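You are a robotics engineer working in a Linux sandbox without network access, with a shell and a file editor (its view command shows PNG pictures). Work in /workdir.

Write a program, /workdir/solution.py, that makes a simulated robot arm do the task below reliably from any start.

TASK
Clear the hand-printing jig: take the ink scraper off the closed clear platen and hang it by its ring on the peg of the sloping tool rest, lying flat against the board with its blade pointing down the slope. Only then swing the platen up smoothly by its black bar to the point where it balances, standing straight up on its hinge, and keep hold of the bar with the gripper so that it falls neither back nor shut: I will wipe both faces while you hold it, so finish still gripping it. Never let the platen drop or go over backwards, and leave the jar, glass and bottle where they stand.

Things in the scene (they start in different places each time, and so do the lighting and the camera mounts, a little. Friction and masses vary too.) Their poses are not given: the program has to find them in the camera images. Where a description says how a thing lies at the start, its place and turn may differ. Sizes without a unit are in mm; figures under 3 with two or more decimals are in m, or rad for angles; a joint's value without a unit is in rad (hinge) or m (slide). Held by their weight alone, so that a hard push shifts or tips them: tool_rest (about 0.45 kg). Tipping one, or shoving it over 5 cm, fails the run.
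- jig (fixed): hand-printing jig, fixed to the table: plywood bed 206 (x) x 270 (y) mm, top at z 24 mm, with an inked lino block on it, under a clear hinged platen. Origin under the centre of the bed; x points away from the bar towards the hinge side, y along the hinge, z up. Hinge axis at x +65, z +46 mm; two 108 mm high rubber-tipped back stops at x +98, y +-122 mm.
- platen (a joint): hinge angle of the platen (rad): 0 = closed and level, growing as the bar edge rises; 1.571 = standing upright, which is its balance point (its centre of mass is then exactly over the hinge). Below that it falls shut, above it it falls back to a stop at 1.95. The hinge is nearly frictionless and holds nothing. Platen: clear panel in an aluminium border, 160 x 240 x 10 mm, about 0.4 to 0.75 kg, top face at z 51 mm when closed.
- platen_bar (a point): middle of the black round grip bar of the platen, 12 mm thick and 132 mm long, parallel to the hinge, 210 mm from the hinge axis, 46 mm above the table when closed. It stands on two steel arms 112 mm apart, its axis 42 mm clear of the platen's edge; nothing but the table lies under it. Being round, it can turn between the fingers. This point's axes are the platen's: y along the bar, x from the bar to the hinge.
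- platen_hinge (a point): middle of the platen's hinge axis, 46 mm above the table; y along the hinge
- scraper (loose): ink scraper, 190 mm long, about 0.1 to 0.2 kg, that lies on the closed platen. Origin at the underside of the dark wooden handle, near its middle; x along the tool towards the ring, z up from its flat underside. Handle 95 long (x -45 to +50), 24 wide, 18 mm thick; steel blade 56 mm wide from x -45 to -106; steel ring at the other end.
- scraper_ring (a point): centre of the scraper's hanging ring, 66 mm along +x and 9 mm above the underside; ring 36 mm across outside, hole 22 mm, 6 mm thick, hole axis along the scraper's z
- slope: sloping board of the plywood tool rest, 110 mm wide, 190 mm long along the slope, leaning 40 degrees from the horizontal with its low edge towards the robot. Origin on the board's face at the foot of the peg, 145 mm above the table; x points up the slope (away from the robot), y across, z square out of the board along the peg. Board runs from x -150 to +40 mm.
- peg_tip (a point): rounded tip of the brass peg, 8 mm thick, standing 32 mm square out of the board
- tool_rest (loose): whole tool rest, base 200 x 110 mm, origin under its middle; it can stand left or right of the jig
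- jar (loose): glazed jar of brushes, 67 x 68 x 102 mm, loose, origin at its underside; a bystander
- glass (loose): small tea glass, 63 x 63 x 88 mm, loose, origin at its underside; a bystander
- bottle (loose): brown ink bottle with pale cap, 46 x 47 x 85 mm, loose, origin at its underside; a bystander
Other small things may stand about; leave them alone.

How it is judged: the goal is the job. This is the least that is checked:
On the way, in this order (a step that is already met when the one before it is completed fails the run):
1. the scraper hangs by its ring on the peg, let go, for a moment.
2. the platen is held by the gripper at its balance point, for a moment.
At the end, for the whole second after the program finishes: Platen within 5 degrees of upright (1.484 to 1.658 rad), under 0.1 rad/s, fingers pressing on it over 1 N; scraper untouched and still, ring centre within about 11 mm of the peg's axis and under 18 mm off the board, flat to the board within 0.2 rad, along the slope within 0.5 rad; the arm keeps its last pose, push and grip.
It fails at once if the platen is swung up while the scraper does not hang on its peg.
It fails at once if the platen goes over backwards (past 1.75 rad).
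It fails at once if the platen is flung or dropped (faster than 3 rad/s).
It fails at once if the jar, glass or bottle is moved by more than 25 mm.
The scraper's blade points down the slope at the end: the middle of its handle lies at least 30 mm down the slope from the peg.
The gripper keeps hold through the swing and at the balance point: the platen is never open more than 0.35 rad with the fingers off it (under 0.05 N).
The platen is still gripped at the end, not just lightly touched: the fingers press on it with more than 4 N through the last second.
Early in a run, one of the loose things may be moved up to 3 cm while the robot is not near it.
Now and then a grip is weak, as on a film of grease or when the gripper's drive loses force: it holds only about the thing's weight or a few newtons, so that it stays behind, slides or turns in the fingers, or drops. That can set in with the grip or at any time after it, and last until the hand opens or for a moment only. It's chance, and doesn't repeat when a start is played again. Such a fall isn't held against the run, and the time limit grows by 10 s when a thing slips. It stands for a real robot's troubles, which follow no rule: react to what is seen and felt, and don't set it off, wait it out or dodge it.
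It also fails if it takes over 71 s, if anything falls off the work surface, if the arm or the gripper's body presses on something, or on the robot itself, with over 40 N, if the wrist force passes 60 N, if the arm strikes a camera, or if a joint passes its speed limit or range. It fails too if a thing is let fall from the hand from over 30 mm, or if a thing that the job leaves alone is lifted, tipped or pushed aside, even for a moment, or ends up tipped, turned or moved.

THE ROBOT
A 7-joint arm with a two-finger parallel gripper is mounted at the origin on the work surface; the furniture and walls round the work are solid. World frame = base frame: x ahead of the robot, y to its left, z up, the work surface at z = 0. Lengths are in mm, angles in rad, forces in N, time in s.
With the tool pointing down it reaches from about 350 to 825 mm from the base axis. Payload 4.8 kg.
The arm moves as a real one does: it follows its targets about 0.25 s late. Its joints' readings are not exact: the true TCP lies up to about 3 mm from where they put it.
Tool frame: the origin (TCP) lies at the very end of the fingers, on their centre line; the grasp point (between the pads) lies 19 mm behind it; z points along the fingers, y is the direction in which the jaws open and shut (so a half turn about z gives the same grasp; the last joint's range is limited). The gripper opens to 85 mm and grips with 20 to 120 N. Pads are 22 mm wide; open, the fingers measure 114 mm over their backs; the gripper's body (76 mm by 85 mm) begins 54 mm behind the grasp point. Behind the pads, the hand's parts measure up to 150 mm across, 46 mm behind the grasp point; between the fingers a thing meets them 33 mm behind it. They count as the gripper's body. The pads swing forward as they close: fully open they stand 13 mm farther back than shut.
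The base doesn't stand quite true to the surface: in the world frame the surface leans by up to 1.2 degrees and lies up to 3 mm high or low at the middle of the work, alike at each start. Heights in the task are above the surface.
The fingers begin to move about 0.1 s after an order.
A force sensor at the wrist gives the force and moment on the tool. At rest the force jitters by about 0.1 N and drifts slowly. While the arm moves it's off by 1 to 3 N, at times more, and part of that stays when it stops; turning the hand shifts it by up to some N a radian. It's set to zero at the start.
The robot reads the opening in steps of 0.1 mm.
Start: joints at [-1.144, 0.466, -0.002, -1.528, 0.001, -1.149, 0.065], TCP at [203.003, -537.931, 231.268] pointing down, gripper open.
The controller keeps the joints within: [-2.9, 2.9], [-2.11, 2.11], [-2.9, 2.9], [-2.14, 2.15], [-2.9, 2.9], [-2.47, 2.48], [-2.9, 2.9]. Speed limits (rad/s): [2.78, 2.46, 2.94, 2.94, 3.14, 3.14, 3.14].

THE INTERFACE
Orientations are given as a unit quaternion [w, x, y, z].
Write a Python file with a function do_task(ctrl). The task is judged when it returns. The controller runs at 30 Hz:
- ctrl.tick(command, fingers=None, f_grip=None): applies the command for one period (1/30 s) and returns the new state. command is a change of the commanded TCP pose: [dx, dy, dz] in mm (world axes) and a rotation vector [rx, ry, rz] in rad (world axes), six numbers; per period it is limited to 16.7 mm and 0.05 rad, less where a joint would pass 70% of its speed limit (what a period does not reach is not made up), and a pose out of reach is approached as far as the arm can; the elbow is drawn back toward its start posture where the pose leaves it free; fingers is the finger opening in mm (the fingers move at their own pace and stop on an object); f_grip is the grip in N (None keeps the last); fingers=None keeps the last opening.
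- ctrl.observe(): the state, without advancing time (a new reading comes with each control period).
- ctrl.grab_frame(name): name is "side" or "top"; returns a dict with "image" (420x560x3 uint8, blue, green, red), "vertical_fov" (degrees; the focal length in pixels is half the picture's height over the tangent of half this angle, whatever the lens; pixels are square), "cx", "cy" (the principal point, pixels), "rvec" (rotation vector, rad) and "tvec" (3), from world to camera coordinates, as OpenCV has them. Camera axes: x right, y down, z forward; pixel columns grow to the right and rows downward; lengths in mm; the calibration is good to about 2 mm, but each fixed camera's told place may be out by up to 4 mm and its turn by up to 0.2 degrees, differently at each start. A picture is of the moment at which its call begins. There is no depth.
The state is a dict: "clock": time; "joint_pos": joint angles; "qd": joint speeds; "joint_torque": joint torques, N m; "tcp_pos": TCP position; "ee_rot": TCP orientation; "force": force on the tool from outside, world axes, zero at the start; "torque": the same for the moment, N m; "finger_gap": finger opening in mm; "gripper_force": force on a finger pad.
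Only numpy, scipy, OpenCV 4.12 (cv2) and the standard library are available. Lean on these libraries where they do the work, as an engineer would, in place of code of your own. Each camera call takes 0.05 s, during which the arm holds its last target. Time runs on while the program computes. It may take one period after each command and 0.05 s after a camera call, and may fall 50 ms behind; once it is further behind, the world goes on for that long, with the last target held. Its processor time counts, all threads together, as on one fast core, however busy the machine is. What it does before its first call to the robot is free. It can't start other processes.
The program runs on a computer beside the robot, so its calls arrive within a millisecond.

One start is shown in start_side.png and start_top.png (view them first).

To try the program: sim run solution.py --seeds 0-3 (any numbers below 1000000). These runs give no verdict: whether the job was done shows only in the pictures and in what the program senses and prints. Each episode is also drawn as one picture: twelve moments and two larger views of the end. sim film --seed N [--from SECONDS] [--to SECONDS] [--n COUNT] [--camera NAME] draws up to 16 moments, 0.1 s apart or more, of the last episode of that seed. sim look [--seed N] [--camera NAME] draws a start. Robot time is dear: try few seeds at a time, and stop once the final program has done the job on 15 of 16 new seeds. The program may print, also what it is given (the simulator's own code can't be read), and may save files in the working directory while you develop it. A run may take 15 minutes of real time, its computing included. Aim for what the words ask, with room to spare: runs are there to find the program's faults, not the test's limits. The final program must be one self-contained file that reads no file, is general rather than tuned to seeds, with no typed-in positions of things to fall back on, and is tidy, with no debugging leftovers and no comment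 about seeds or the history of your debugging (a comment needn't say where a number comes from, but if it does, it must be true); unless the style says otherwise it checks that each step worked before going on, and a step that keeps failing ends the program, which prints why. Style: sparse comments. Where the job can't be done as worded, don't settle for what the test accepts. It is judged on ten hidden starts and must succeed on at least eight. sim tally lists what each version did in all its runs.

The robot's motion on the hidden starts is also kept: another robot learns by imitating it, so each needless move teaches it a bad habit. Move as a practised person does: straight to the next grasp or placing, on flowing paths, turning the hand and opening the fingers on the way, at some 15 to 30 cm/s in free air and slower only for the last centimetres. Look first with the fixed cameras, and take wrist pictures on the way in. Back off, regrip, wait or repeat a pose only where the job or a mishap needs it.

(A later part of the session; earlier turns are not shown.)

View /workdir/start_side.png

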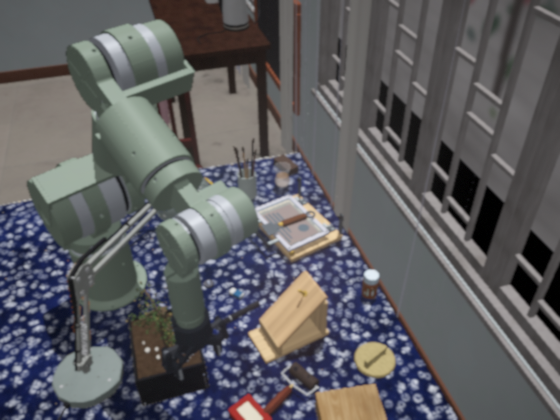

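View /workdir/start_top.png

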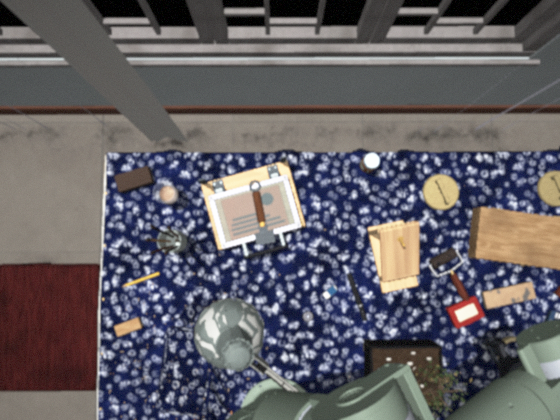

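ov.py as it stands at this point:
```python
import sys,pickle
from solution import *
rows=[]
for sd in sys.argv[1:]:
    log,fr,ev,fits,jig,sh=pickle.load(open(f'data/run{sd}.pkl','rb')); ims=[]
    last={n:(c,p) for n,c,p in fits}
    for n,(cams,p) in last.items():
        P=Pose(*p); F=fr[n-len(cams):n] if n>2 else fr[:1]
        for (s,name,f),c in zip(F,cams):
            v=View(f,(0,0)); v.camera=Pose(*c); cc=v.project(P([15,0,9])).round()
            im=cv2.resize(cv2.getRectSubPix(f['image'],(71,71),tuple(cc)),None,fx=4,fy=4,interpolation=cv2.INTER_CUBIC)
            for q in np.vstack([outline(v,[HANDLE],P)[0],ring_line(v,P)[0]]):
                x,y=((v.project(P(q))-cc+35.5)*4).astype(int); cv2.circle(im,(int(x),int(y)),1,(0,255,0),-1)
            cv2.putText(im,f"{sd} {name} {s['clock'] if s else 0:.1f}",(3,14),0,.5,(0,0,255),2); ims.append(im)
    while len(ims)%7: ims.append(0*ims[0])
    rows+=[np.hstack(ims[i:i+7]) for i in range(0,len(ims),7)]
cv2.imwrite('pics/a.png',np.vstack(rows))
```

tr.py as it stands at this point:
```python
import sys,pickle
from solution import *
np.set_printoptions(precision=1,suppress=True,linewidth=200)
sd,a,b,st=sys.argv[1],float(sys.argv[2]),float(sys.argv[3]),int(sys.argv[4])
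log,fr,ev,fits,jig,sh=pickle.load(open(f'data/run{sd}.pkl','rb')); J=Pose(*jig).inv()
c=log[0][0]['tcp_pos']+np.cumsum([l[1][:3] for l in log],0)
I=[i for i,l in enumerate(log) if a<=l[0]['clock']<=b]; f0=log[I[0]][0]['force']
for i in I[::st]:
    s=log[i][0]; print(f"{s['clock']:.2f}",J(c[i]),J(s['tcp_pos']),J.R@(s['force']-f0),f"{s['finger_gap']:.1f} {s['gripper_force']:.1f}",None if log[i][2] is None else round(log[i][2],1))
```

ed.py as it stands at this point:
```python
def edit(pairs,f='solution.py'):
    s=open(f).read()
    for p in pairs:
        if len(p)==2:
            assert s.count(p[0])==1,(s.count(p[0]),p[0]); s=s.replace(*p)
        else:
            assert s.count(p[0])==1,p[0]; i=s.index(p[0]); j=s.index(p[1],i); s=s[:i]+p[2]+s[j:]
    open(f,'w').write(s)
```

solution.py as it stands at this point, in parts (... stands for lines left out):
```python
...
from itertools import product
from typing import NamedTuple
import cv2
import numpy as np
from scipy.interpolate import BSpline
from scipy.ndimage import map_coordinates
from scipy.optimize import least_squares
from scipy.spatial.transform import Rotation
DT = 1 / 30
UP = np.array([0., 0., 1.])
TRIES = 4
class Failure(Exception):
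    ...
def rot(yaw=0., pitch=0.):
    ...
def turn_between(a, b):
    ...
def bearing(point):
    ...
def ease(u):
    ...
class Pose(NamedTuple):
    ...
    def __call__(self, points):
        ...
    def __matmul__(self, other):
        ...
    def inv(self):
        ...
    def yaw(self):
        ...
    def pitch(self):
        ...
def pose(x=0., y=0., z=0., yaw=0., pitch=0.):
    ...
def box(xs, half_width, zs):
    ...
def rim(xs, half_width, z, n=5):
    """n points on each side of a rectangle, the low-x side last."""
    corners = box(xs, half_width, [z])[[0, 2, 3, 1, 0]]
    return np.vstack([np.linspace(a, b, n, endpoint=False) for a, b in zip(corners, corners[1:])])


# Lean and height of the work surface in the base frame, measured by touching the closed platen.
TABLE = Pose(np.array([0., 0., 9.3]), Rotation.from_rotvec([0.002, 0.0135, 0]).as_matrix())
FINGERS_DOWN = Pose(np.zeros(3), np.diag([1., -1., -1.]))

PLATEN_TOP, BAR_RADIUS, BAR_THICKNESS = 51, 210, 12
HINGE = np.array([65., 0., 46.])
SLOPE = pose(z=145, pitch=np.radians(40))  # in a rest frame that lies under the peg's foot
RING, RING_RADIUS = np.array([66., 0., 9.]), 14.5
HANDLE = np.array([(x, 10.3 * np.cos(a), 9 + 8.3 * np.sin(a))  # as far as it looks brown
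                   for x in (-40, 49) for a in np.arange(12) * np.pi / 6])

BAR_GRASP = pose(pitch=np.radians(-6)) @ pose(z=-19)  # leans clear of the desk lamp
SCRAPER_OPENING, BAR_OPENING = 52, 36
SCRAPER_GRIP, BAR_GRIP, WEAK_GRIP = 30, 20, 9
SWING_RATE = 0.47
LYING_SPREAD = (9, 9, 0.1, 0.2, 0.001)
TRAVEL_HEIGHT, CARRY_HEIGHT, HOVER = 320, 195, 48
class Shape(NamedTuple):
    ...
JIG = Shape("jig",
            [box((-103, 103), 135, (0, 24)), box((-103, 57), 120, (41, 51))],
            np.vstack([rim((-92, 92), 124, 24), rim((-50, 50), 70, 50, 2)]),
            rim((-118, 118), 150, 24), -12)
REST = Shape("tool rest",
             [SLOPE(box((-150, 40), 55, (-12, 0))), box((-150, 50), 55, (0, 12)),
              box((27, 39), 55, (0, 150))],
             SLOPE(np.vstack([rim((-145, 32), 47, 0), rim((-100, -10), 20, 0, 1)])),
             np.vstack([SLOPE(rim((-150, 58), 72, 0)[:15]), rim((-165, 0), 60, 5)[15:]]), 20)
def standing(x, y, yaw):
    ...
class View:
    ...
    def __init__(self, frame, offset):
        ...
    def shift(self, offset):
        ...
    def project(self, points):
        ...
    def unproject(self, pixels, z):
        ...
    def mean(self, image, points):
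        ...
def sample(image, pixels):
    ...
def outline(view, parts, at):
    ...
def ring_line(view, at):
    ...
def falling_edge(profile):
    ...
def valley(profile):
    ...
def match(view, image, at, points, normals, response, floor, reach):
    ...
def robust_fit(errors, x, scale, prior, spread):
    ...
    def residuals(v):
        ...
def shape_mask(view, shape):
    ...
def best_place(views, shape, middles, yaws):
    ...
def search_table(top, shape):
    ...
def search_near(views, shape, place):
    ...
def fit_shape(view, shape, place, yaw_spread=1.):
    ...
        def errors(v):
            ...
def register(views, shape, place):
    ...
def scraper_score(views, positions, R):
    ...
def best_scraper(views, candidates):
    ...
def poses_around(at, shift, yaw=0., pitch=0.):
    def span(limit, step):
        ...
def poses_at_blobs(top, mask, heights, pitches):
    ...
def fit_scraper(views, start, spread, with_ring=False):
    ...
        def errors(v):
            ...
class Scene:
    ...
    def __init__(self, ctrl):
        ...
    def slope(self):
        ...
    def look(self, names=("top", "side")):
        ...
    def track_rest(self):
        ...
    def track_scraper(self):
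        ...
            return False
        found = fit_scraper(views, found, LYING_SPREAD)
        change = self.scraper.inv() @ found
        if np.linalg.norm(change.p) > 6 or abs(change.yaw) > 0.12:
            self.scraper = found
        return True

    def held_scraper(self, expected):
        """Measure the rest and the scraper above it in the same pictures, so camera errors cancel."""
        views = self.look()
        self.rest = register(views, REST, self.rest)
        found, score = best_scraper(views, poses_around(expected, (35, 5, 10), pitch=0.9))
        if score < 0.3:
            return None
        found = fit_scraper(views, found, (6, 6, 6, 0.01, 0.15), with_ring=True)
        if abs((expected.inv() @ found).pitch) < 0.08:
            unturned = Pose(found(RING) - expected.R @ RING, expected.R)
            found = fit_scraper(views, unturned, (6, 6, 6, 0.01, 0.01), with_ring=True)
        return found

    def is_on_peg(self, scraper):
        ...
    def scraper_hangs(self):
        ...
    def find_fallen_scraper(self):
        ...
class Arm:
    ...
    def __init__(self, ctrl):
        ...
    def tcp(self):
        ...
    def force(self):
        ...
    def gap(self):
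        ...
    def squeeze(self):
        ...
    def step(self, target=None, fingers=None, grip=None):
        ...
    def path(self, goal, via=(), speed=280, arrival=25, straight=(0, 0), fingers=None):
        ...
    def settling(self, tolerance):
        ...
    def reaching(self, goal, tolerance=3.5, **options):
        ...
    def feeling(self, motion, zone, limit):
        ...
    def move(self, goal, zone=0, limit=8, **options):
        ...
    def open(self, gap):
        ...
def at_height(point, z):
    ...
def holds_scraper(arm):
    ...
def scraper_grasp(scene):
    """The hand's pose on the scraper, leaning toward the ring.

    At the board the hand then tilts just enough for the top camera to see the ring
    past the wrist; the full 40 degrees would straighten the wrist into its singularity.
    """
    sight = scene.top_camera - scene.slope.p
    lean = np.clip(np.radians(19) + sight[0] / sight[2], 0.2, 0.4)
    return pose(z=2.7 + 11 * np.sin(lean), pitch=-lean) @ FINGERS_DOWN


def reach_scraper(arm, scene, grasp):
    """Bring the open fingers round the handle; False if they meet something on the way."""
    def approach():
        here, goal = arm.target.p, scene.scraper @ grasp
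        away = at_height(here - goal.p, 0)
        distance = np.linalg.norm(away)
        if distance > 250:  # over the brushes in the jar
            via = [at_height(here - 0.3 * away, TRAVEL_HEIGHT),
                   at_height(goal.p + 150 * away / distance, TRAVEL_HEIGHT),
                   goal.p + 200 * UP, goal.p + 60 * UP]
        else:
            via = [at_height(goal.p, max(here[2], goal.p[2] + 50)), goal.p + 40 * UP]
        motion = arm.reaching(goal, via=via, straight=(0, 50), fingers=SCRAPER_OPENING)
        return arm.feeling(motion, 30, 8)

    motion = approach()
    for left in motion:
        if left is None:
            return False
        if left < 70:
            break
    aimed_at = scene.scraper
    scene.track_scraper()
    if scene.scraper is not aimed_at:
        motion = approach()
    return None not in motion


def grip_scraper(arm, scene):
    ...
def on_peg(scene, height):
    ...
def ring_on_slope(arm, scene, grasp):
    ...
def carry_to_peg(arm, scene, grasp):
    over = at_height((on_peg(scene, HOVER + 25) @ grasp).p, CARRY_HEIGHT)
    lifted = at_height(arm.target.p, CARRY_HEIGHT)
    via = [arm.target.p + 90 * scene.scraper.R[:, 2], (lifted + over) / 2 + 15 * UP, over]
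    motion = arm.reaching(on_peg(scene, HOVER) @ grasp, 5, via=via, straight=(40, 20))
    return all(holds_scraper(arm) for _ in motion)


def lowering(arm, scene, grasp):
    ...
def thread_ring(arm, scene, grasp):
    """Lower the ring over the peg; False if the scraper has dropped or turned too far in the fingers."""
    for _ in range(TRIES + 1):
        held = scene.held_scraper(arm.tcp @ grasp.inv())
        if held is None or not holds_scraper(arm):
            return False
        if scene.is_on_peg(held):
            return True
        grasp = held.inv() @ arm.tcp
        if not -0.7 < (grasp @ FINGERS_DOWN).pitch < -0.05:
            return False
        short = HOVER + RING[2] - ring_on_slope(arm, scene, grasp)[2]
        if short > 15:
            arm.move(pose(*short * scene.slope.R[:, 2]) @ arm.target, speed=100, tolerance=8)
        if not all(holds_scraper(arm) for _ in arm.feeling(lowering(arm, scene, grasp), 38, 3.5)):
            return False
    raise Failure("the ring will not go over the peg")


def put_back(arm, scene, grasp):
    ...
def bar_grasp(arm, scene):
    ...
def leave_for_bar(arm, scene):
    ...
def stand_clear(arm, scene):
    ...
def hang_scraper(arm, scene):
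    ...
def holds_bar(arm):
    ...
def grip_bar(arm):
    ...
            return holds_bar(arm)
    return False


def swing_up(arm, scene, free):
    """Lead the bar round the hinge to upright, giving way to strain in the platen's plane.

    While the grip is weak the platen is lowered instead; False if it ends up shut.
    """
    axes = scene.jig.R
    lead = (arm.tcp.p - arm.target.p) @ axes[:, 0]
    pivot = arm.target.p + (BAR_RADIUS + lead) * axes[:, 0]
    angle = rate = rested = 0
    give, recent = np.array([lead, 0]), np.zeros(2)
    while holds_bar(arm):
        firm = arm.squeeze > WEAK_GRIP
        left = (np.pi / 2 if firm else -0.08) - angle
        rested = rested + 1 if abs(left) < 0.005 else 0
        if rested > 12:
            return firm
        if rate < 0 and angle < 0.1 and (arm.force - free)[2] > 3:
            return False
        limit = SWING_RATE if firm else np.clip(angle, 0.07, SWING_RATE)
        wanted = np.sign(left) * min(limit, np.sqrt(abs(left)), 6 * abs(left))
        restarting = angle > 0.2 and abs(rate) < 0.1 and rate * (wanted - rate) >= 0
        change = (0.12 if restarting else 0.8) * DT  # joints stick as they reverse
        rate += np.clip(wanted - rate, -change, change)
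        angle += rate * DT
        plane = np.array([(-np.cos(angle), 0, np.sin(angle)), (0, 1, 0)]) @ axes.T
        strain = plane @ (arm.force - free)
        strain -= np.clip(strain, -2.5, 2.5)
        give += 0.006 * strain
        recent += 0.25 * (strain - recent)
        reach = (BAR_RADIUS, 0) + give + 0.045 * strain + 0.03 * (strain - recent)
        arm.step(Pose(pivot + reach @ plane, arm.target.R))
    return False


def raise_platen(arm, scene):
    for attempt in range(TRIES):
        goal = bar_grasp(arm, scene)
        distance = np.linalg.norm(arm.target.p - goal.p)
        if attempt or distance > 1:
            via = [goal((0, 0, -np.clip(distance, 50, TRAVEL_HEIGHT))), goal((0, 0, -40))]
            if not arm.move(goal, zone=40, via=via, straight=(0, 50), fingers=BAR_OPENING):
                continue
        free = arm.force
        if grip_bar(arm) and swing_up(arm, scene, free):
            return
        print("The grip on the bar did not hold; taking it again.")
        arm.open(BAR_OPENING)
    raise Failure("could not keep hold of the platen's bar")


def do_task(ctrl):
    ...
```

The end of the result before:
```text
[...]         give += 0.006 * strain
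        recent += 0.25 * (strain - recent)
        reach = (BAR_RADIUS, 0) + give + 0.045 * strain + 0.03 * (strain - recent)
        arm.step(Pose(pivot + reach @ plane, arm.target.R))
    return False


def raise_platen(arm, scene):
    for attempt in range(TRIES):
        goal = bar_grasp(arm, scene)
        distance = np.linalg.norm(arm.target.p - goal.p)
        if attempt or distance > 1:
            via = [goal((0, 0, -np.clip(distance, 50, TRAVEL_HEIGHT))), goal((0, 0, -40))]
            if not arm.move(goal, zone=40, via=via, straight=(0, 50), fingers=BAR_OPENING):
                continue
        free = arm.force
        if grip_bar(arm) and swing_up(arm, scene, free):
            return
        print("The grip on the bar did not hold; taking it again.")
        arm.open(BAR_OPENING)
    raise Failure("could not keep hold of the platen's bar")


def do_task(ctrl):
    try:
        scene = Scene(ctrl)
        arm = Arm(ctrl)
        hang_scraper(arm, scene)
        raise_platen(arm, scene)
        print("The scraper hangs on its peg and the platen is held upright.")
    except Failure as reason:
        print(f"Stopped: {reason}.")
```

```bash
cd /workdir; python3 ov.py 103 102 105 100; python3 tr.py 2 22.8 26.2 3; python3 - <<'E'
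import pickle,numpy as np
np.set_printoptions(precision=2,suppress=True,linewidth=200)
for sd in (103,101):
    log,fr,ev,fits,jig,sh=pickle.load(open(f'data/run{sd}.pkl','rb')); print(sh,jig[0])
    c=log[0][0]['tcp_pos']+np.cumsum([l[1][:3] for l in log],0)
    for n,a,b,_ in ev:
        if b-a>40:
            Q=np.array([l[0]['joint_pos'] for l in log[a:b]]);print(sd,n,'qd',np.abs([l[0]['qd'] for l in log[a:b]]).max(0),'q4min %.2f q6max %.2f'%(Q[:,3].min(),Q[:,5].max()),Q[-1],log[b-1][0]['tcp_pos']-c[b-1])
E
grep "103 drawn" out.txt; cp $(grep "103 drawn" out.txt | awk '{print $NF}') pics/b.png
```

View /workdir/pics/a.png

View /workdir/pics/b.png

```text
22.82 [-152.6    0.6   37.6] [-149.9   -0.2   42.9] [0. 0. 0.] 11.3 21.0 None
22.92 [-152.5    0.7   36.1] [-150.    -0.3   41.4] [-0.1 -0.2 -0.1] 11.3 21.0 None
23.02 [-152.6    0.7   34.6] [-150.    -0.3   39.9] [-0.8 -0.1  0.2] 11.3 20.9 None
23.12 [-152.6    0.7   33.1] [-150.    -0.3   38.4] [-1.1 -0.4  0. ] 11.3 20.9 None
23.22 [-152.5    0.7   31.6] [-150.1   -0.3   36.9] [-0.6 -0.1  0.1] 11.3 20.9 None
23.32 [-152.6    0.7   30.1] [-150.1   -0.3   35.4] [-1.1 -0.2  0.2] 11.3 20.9 None
23.42 [-152.5    0.7   28.7] [-150.1   -0.3   33.9] [-1.2 -0.1  0.1] 11.3 20.9 None
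23.52 [-152.5    0.6   27.2] [-150.1   -0.3   32.4] [-2.4  0.4 12.9] 11.3 22.1 None
23.62 [-152.5    0.6   27.2] [-150.2   -0.4   31.6] [-2.7  6.2 55.8] 11.3 26.6 36
23.72 [-152.5    0.6   27.2] [-150.7   -0.    30.2] [-6.3  2.5  1.9] 24.5 0.0 36
23.82 [-152.1    0.6   28.8] [-151.5    0.2   28.8] [-6.4  2.4  1.6] 35.9 0.0 36
23.92 [-150.7    0.5   35.3] [-152.1    0.1   28.2] [-6.5  2.3  1.4] 36.0 0.0 36
24.02 [-148.2    0.4   46.7] [-152.2   -0.2   28.3] [-6.   2.4  1.2] 36.0 0.0 36
24.12 [-144.6    0.2   62.9] [-156.7   -0.4   30.4] [-6.2  2.7  0.4] 36.0 0.0 36
24.22 [-143.     0.    64.9] [-157.7   -0.2   39.2] [-6.9  2.4  0.9] 36.0 0.0 36
24.32 [-144.3    0.    52.4] [-149.     0.6   54.1] [-6.6  1.8  1.5] 36.0 0.0 36
24.42 [-145.3    0.    43.3] [-140.1    1.3   63.2] [-5.7  2.4  2.5] 36.0 0.0 36
24.52 [-146.     0.    36.7] [-140.     1.2   61.5] [-7.1  2.2  2. ] 36.0 0.0 36
24.62 [-146.5    0.    31.8] [-138.2    0.7   53.3] [-5.6  2.5  1. ] 36.0 0.0 36
24.72 [-146.9    0.    28.3] [-142.3   -0.2   42.2] [-6.5  1.8  0.2] 36.0 0.0 36
24.82 [-147.     0.    27.1] [-147.2   -1.    33.3] [-6.9  3.   0.5] 36.0 0.0 None
24.92 [-147.     0.    27.1] [-148.6   -1.4   29.1] [-6.4  2.5  0.7] 36.0 0.0 None
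25.02 [-147.     0.    27.1] [-147.6   -0.9   28.2] [-6.4  2.8  1.1] 36.0 0.0 29.0
25.12 [-147.     0.    27.1] [-146.9   -0.4   28. ] [-6.3  2.6  1. ] 32.4 0.0 24.5
25.22 [-147.     0.    27.1] [-146.8   -0.4   27.9] [-6.3  2.6  1.1] 24.7 0.0 21.6
25.32 [-147.     0.    27.1] [-146.8   -0.4   27.8] [-6.5  2.5  1. ] 21.6 0.0 19.5
25.42 [-147.     0.    27.1] [-146.8   -0.4   27.8] [-8.7  2.5  2.1] 19.6 1.1 17.4
25.52 [-150.6    0.    27.5] [-147.6   -0.4   27.6] [-18.4   4.1  16.4] 17.6 7.0 17.4
25.62 [-150.6    0.    27.5] [-148.4   -0.5   27. ] [-6.4  2.5  1.2] 17.5 0.0 14.2
25.72 [-150.6    0.    27.5] [-150.1   -0.1   26.5] [-6.5  2.2  1.4] 14.3 0.0 0
25.82 [-150.6    0.    27.5] [-150.8    0.2   26.8] [-4.9 -0.5 -1.3] 11.3 24.4 0
25.92 [-150.6    0.    28.6] [-150.8    0.1   27.4] [-8.5  3.2 -1.4] 11.3 24.4 None
26.02 [-150.7    0.2   31.4] [-150.7    0.1   27.9] [-12.4   9.6  -1.2] 11.3 24.3 None
26.12 [-151.2    0.4   35.9] [-150.6    0.1   28.5] [-23.3  10.9  -1.4] 11.2 24.3 None
{'top': array([1.9, 0. ]), 'side': array([-7.57,  3.62])} [625.58 -62.12   0.73]
103 reach_scraper qd [0.4  0.45 0.26 0.41 0.2  0.4  0.22] q4min -1.56 q6max -1.15 [-0.2   0.96  0.29 -1.14 -0.28 -1.41 -0.04] [-1.35 -0.39  1.08]
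103 carry_to_peg qd [1.76 0.76 1.16 0.98 0.41 0.92 1.07] q4min -2.14 q6max -0.36 [ 1.2   0.4  -0.49 -2.14 -0.09 -0.36  0.74] [ 3.92 -7.68  0.66]
103 thread_ring qd [0.36 0.17 0.27 0.19 0.4  0.17 0.4 ] q4min -2.14 q6max -0.24 [ 1.11  0.52 -0.52 -2.04  0.17 -0.34  0.41] [ 3.36 -7.5   2.62]
103 leave_for_bar qd [0.69 0.36 0.3  0.37 0.25 0.42 0.54] q4min -2.04 q6max -0.33 [ 0.19  0.79 -0.34 -1.71  0.32 -0.82  1.29] [ 3.11 -7.19 -0.07]
103 swing_up qd [0.08 0.17 0.14 0.37 0.09 0.28 0.08] q4min -1.75 q6max -0.80 [-0.1   0.8   0.12 -0.94 -0.08 -1.53  1.61] [ 3.79 -6.96  2.06]
103 raise_platen qd [0.08 0.17 0.14 0.37 0.1  0.28 0.08] q4min -1.75 q6max -0.80 [-0.1   0.8   0.12 -0.94 -0.08 -1.53  1.61] [ 3.79 -6.96  2.06]
{'top': array([-0.57,  0.  ]), 'side': array([-1.86, -2.09])} [576.18   5.95   1.53]
101 reach_scraper qd [0.43 0.43 0.24 0.32 0.12 0.42 0.23] q4min -1.66 q6max -1.15 [-0.05  0.81  0.27 -1.43 -0.17 -1.27  0.2 ] [-2.12 -1.41  1.53]
101 reach_scraper qd [0.07 0.38 0.07 0.43 0.2  0.18 0.5 ] q4min -1.46 q6max -1.30 [-0.08  0.86  0.14 -1.33 -0.   -1.3   0.31] [ 1.4  -0.39  1.68]
101 carry_to_peg qd [0.85 0.6  0.24 0.7  0.64 0.72 1.56] q4min -1.92 q6max -0.71 [-0.85  0.38 -0.03 -1.91  0.46 -0.71 -1.3 ] [-0.03  0.58  1.81]
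101 thread_ring qd [0.03 0.06 0.03 0.02 0.03 0.06 0.09] q4min -1.91 q6max -0.63 [-0.83  0.45  0.   -1.91  0.47 -0.63 -1.27] [-0.97 -0.29  1.47]
101 leave_for_bar qd [0.44 0.41 0.21 0.21 0.33 0.41 0.29] q4min -2.03 q6max -0.63 [-0.02  0.57  0.08 -2.02 -0.09 -0.68 -1.64] [-1.73 -0.6   0.73]
101 swing_up qd [0.04 0.17 0.09 0.33 0.05 0.26 0.05] q4min -2.00 q6max -0.68 [ 0.03  0.65  0.11 -1.18 -0.07 -1.42 -1.63] [-0.44  3.17  6.08]
101 raise_platen qd [0.05 0.17 0.09 0.33 0.06 0.26 0.05] q4min -2.02 q6max -0.68 [ 0.03  0.65  0.11 -1.18 -0.07 -1.42 -1.63] [-0.44  3.17  6.08]
seed 103 drawn, picture: /workdir/pics/film_61_103.png
```

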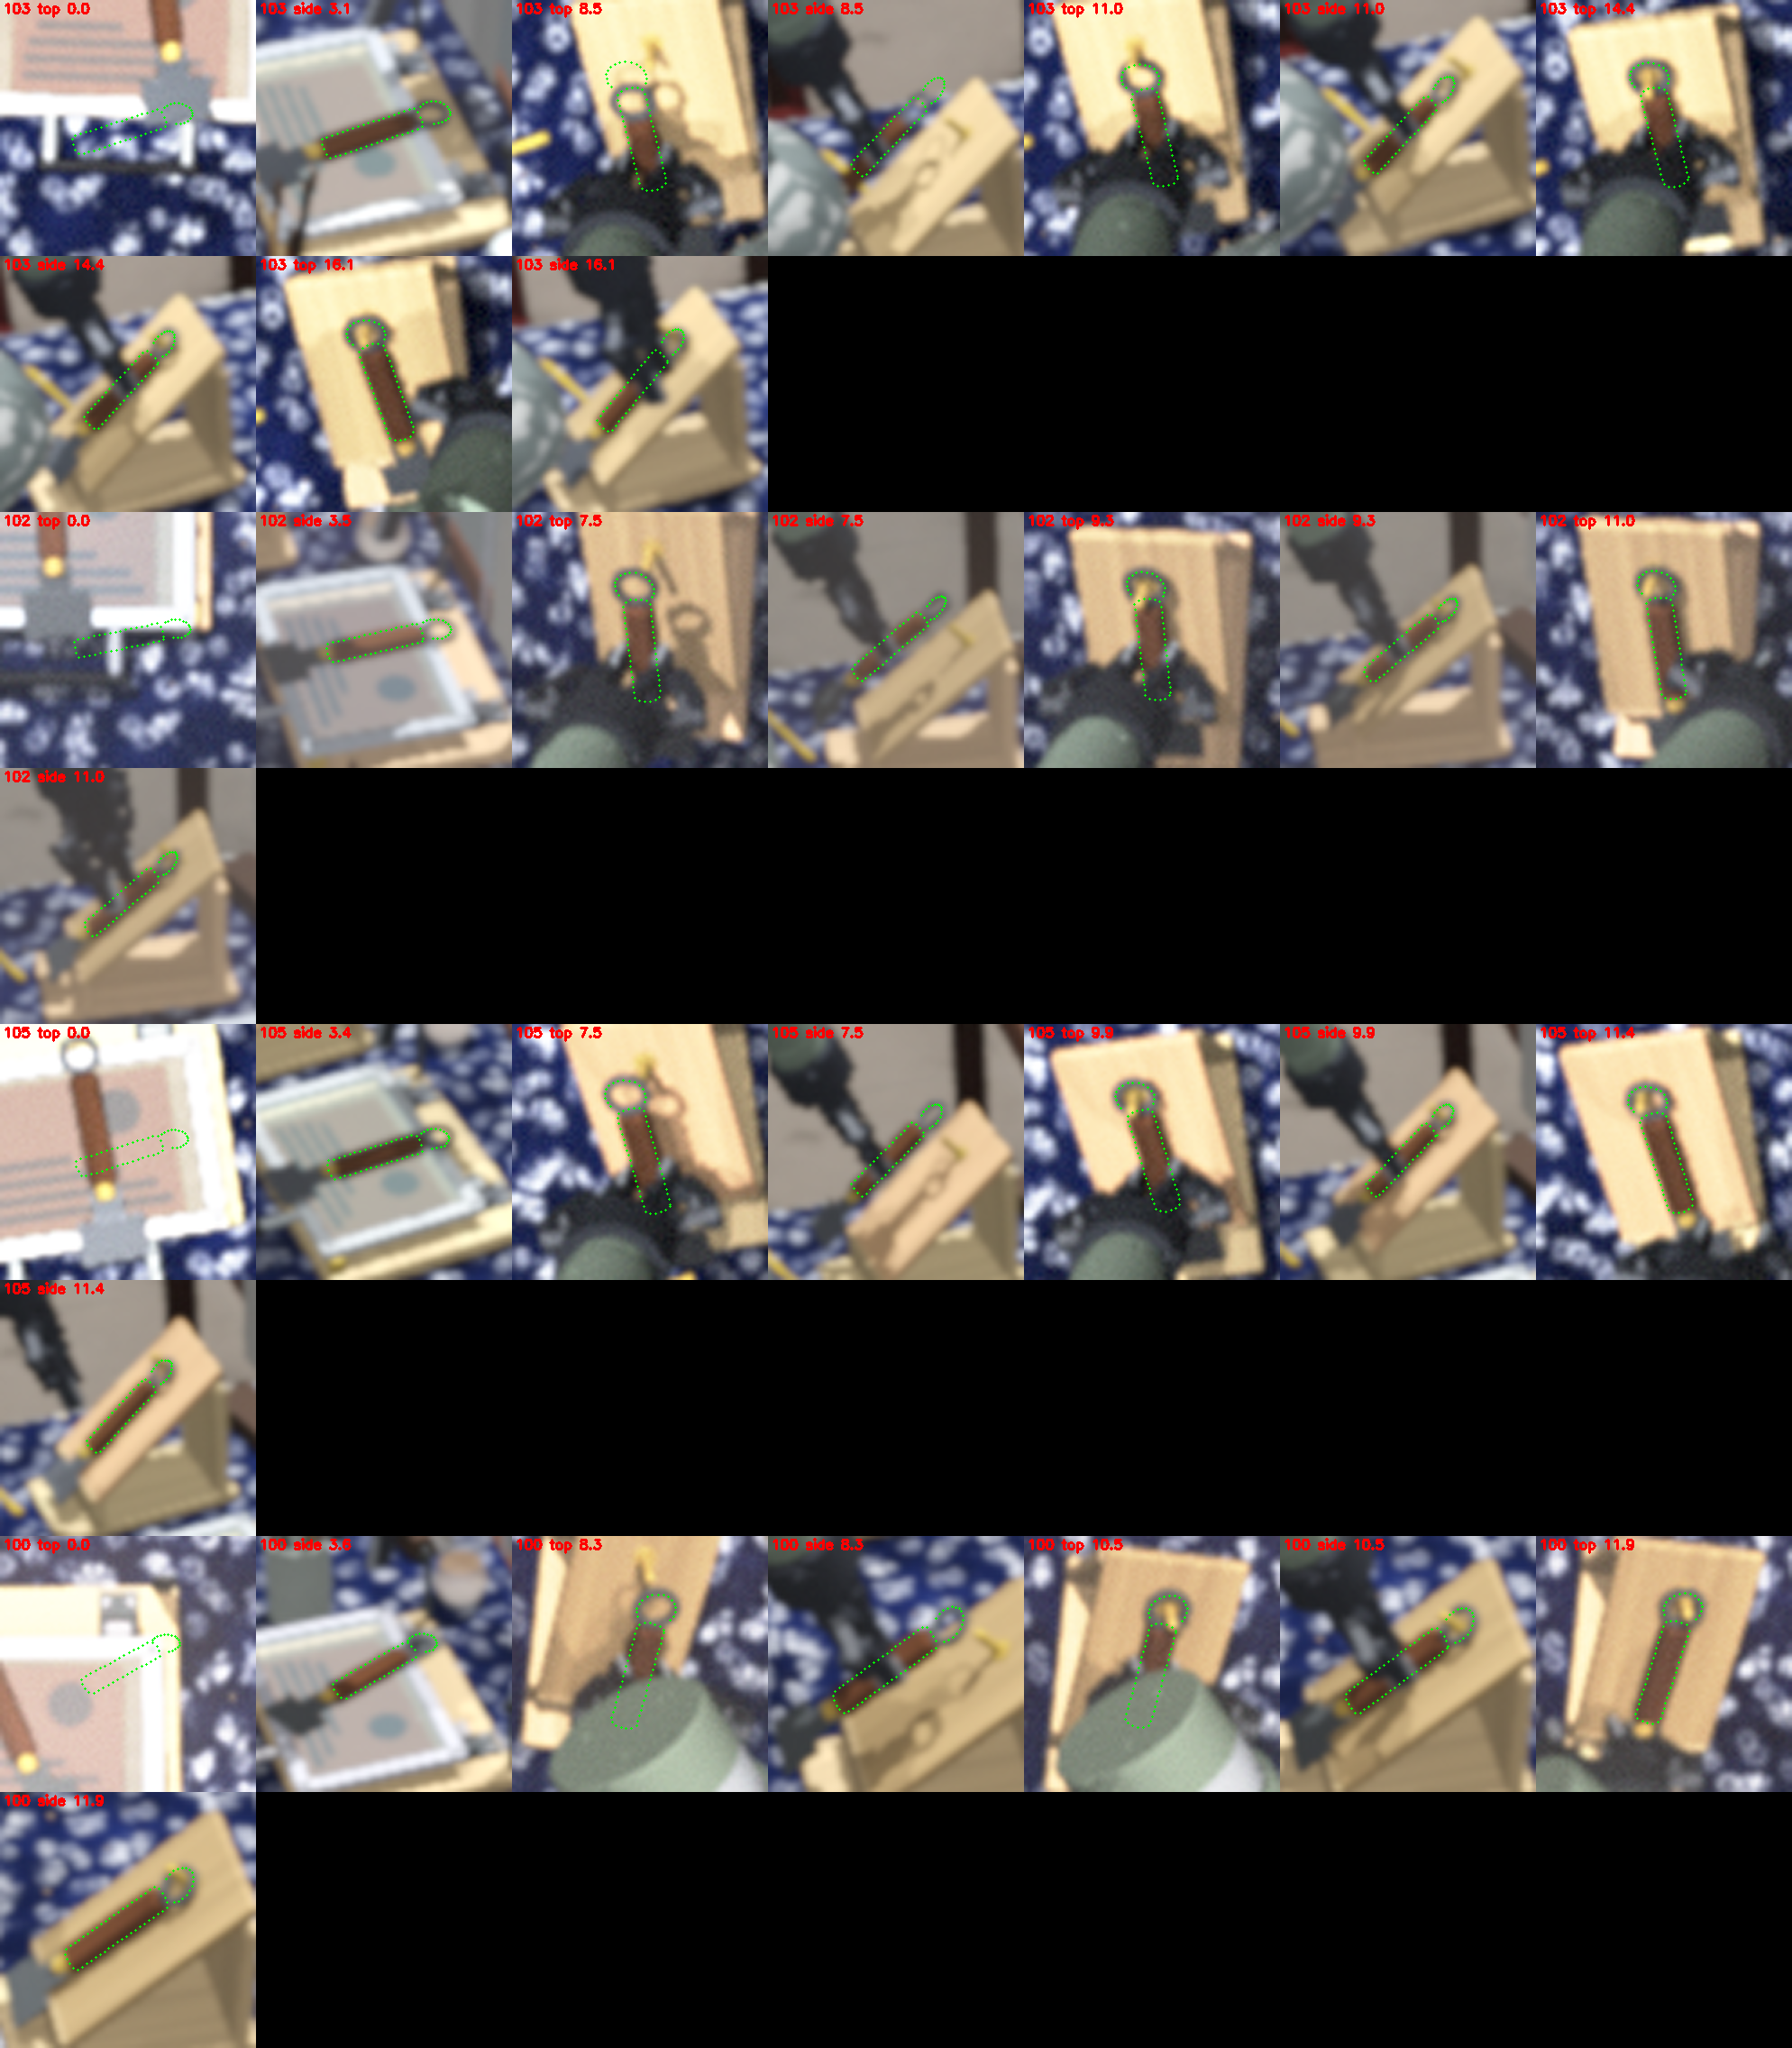

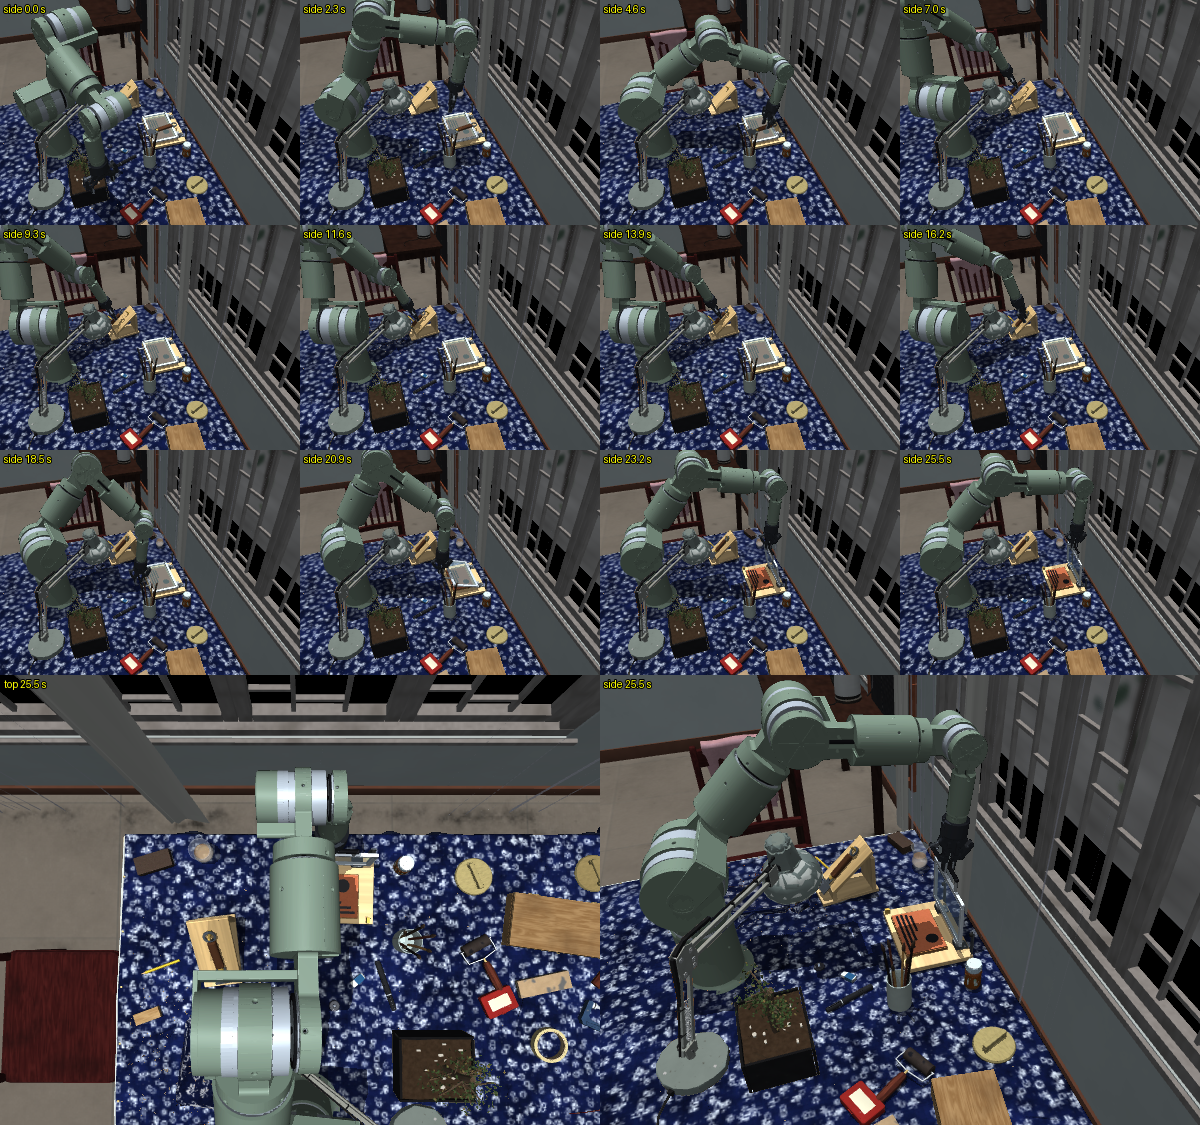

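```bash
cd /workdir; cat > p7.py <<'E'
from ed import edit
edit([
("        found, score = best_scraper(views, poses_around(expected, (35, 5, 10), pitch=0.9))\n",
'''        found, score = best_scraper(views, poses_around(expected, (35, 20, 15)))
        if score < 0.75:  # it may have turned in the fingers
            found, score = best_scraper(views, poses_around(expected, (35, 15, 10), pitch=0.75))
'''),
("    past the wrist; the full 40","def reach_scraper",'''    past the wrist, and less if the elbow would fold up; the full 40 degrees would
    straighten the wrist into its singularity.
    """
    sight = scene.top_camera - scene.slope.p
    for lean in np.linspace(np.clip(np.radians(19) + sight[0] / sight[2], 0.2, 0.4), 0.55, 12):
        grasp = pose(z=2.7 + 11 * np.sin(lean), pitch=-lean) @ FINGERS_DOWN
        if np.linalg.norm((on_peg(scene, HOVER) @ grasp)(WRIST) - SHOULDER) > FOLDED_REACH:
            break
    return grasp


'''),
("PLATEN_TOP, BAR_RADIUS, BAR_THICKNESS =","PLATEN_TOP, BAR_RADIUS, BAR_THICKNESS ="),
("np.diag([1., -1., -1.]))\n","np.diag([1., -1., -1.]))\nSHOULDER, WRIST = (0, 0, 347), (0, 0, -366)  # in the base frame and the tool frame\nFOLDED_REACH = 470\n"),
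("-0.7 < (grasp","-0.72 < (grasp"),
("on_peg(scene, HOVER + 25)","on_peg(scene, HOVER + 12)"),
("    lifted = at_height(arm.target.p, CARRY_HEIGHT)\n","    motion = arm.reaching(on_peg",'''    middle = at_height((arm.target.p + over) / 2, CARRY_HEIGHT) + (35, 0, 15)  # bows away from the lamp
    via = [arm.target.p + 90 * scene.scraper.R[:, 2], middle, over]
'''),
("(arm.force - free)[2] > 3:\n","(arm.force - free)[2] > 3:\n            arm.step(pose(z=10) @ arm.target, fingers=BAR_OPENING)\n"),
("np.clip(angle, 0.07, SWING_RATE)","np.clip(angle, 0.05, SWING_RATE)"),
("            if not arm.move(goal, zone=40, via=via, straight","            speed = np.clip(distance, 70, 280)\n            if not arm.move(goal, zone=40, via=via, speed=speed, straight"),
("lowered instead; False if it ends up shut.","lowered instead; False if it ends up shut or lost."),
])
E
python3 p7.py; cat > t8.py <<'E'
import pickle,glob,time,solution
from solution import *
np.set_printoptions(precision=2,suppress=True,linewidth=200)
rng=np.random.default_rng(0)
class C:
    def grab_frame(s,n): return s.f[n]
for fn in sorted(glob.glob('data/run*.pkl')):
    log,fr,ev,fits,jig,sh=pickle.load(open(fn,'rb')); c=C(); c.f={n:f for s,n,f in fr[:2]}; S=Scene(c); V=S.look()
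    br=[v.mean(v.brown,S.scraper(box((-25,0,25),2,[9]))) for v in V]+[V[0].mean(V[0].brown,S.slope(box((-100,-50),30,[0]))),np.median(sample(V[0].brown,V[0].project(S.jig(rim((-20,10),70,40)))))]
    q=[fit_shape(V[0],JIG,np.r_[TABLE.inv()(S.jig.p)[:2],S.jig.yaw])[1],fit_shape(V[0],REST,S.rest)[1]]
    n=[e for e in ev if e[0]=='held_scraper'][0][3]; c.f={a:f for s,a,f in fr[n-2:n]}; S.track_rest(); O=[];t=time.process_time()
    for k in range(6):
        e=on_peg(S,HOVER)@pose(*(rng.uniform(-1,1,5)*(15,6,5,0,.4*(k>2)) if k else np.zeros(5)))
        h=S.slope.inv()@S.held_scraper(e); O.append([*h(RING),h.pitch*57])
    print(fn[8:-4],np.array(br),np.array(q),np.array(O[0]),np.ptp(O,axis=0),round((time.process_time()-t)/6,2))
E
python3 t8.py
```

```text
0 [0.19 0.18 0.08 0.03] [0.77 0.97] [-12.47   2.21  57.67   0.1 ] [2.57 1.89 4.1  3.14] 0.05
1 [0.2  0.2  0.08 0.05] [0.66 0.97] [-1.49  8.16 54.34 -0.1 ] [0.52 0.12 0.26 0.17] 0.04
10 [0.17 0.15 0.05 0.04] [0.8  0.98] [ 1.17  7.12 54.51 -0.4 ] [1.07 2.22 1.83 1.27] 0.04
100 [0.15 0.2  0.08 0.07] [0.56 0.88] [-6.86 -3.09 57.04 -0.63] [1.84 0.27 1.44 1.1 ] 0.05
101 [0.22 0.21 0.04 0.06] [0.82 0.93] [-1.83  2.48 54.57 -0.23] [ 3.41  4.76 28.11 22.13] 0.04
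102 [0.16 0.14 0.07 0.03] [0.71 0.86] [ 0.43  6.65 55.17  0.26] [1.75 4.82 1.17 0.77] 0.07
103 [0.2  0.19 0.02 0.09] [0.88 0.92] [ 9.77 10.5  55.91 -0.13] [43.48  1.55  2.64  1.45] 0.05
104 [0.21 0.2  0.04 0.04] [0.73 0.98] [ 4.76  2.6  59.73 -0.58] [ 2.23  0.86 14.41 18.58] 0.03
105 [0.2  0.19 0.04 0.07] [0.81 0.91] [11.44  8.61 52.4  -0.44] [3.65 2.12 2.47 1.48] 0.05
106 [0.2  0.17 0.05 0.06] [0.86 0.94] [ 4.5   1.49 57.89 -0.13] [0.79 0.34 1.02 0.29] 0.05
107 [0.22 0.21 0.09 0.1 ] [0.65 0.92] [ 0.12 -3.05 58.5  -0.19] [1.75 3.44 1.84 0.56] 0.05
11 [0.18 0.13 0.11 0.05] [0.68 0.96] [ 3.75  4.31 59.69  0.13] [2.25 0.83 3.3  3.17] 0.07
12 [0.19 0.18 0.07 0.07] [0.87 0.92] [-2.08  1.47 56.66 -0.23] [0.63 1.18 0.39 0.54] 0.04
13 [0.16 0.2  0.06 0.02] [0.82 1.  ] [-1.34  1.64 56.19 -0.48] [0.62 0.36 1.87 2.87] 0.04
14 [0.19 0.19 0.05 0.05] [0.68 0.92] [ 4.42  6.03 56.65 -0.68] [0.6  0.22 0.48 1.25] 0.04
15 [0.17 0.22 0.05 0.08] [0.77 0.96] [ 4.38  5.76 58.05 -0.11] [1.6  0.31 3.05 4.23] 0.03
16 [0.21 0.2  0.06 0.08] [0.83 0.95] [ 2.33  0.03 56.68 -0.01] [0.58 0.11 1.19 2.22] 0.04
17 [0.18 0.21 0.11 0.08] [0.56 0.97] [-3.51  3.25 59.45  0.02] [1.61 1.18 1.08 1.18] 0.04
2 [0.21 0.19 0.05 0.05] [0.81 0.92] [ 5.48  5.23 56.93  0.02] [0.84 0.17 0.99 0.47] 0.05
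3 [0.2  0.19 0.06 0.03] [0.87 0.99] [ 2.35  0.6  56.83 -0.15] [2.74 0.62 2.29 2.92] 0.03
4 [0.21 0.17 0.05 0.09] [0.78 0.93] [-1.14  1.34 56.53 -0.15] [1.22 0.26 1.48 2.52] 0.04
5 [0.21 0.2  0.03 0.08] [0.83 0.94] [-1.37  3.88 55.45 -0.53] [1.09 0.11 0.6  1.18] 0.04
6 [0.16 0.19 0.08 0.11] [0.83 0.93] [ 4.96  3.08 54.24 -0.81] [0.41 0.19 1.15 1.63] 0.04
7 [0.21 0.16 0.07 0.08] [0.87 0.93] [-1.57  3.65 57.96 -0.21] [1.08 0.53 1.22 0.86] 0.05
8 [0.23 0.17 0.03 0.08] [0.84 0.99] [ 6.52  1.12 57.84 -0.35] [1.3  0.44 1.76 1.26] 0.05
9 [0.22 0.17 0.09 0.09] [0.83 0.87] [-5.55  7.13 58.55 -0.01] [2.78 0.71 3.35 2.55] 0.06
```

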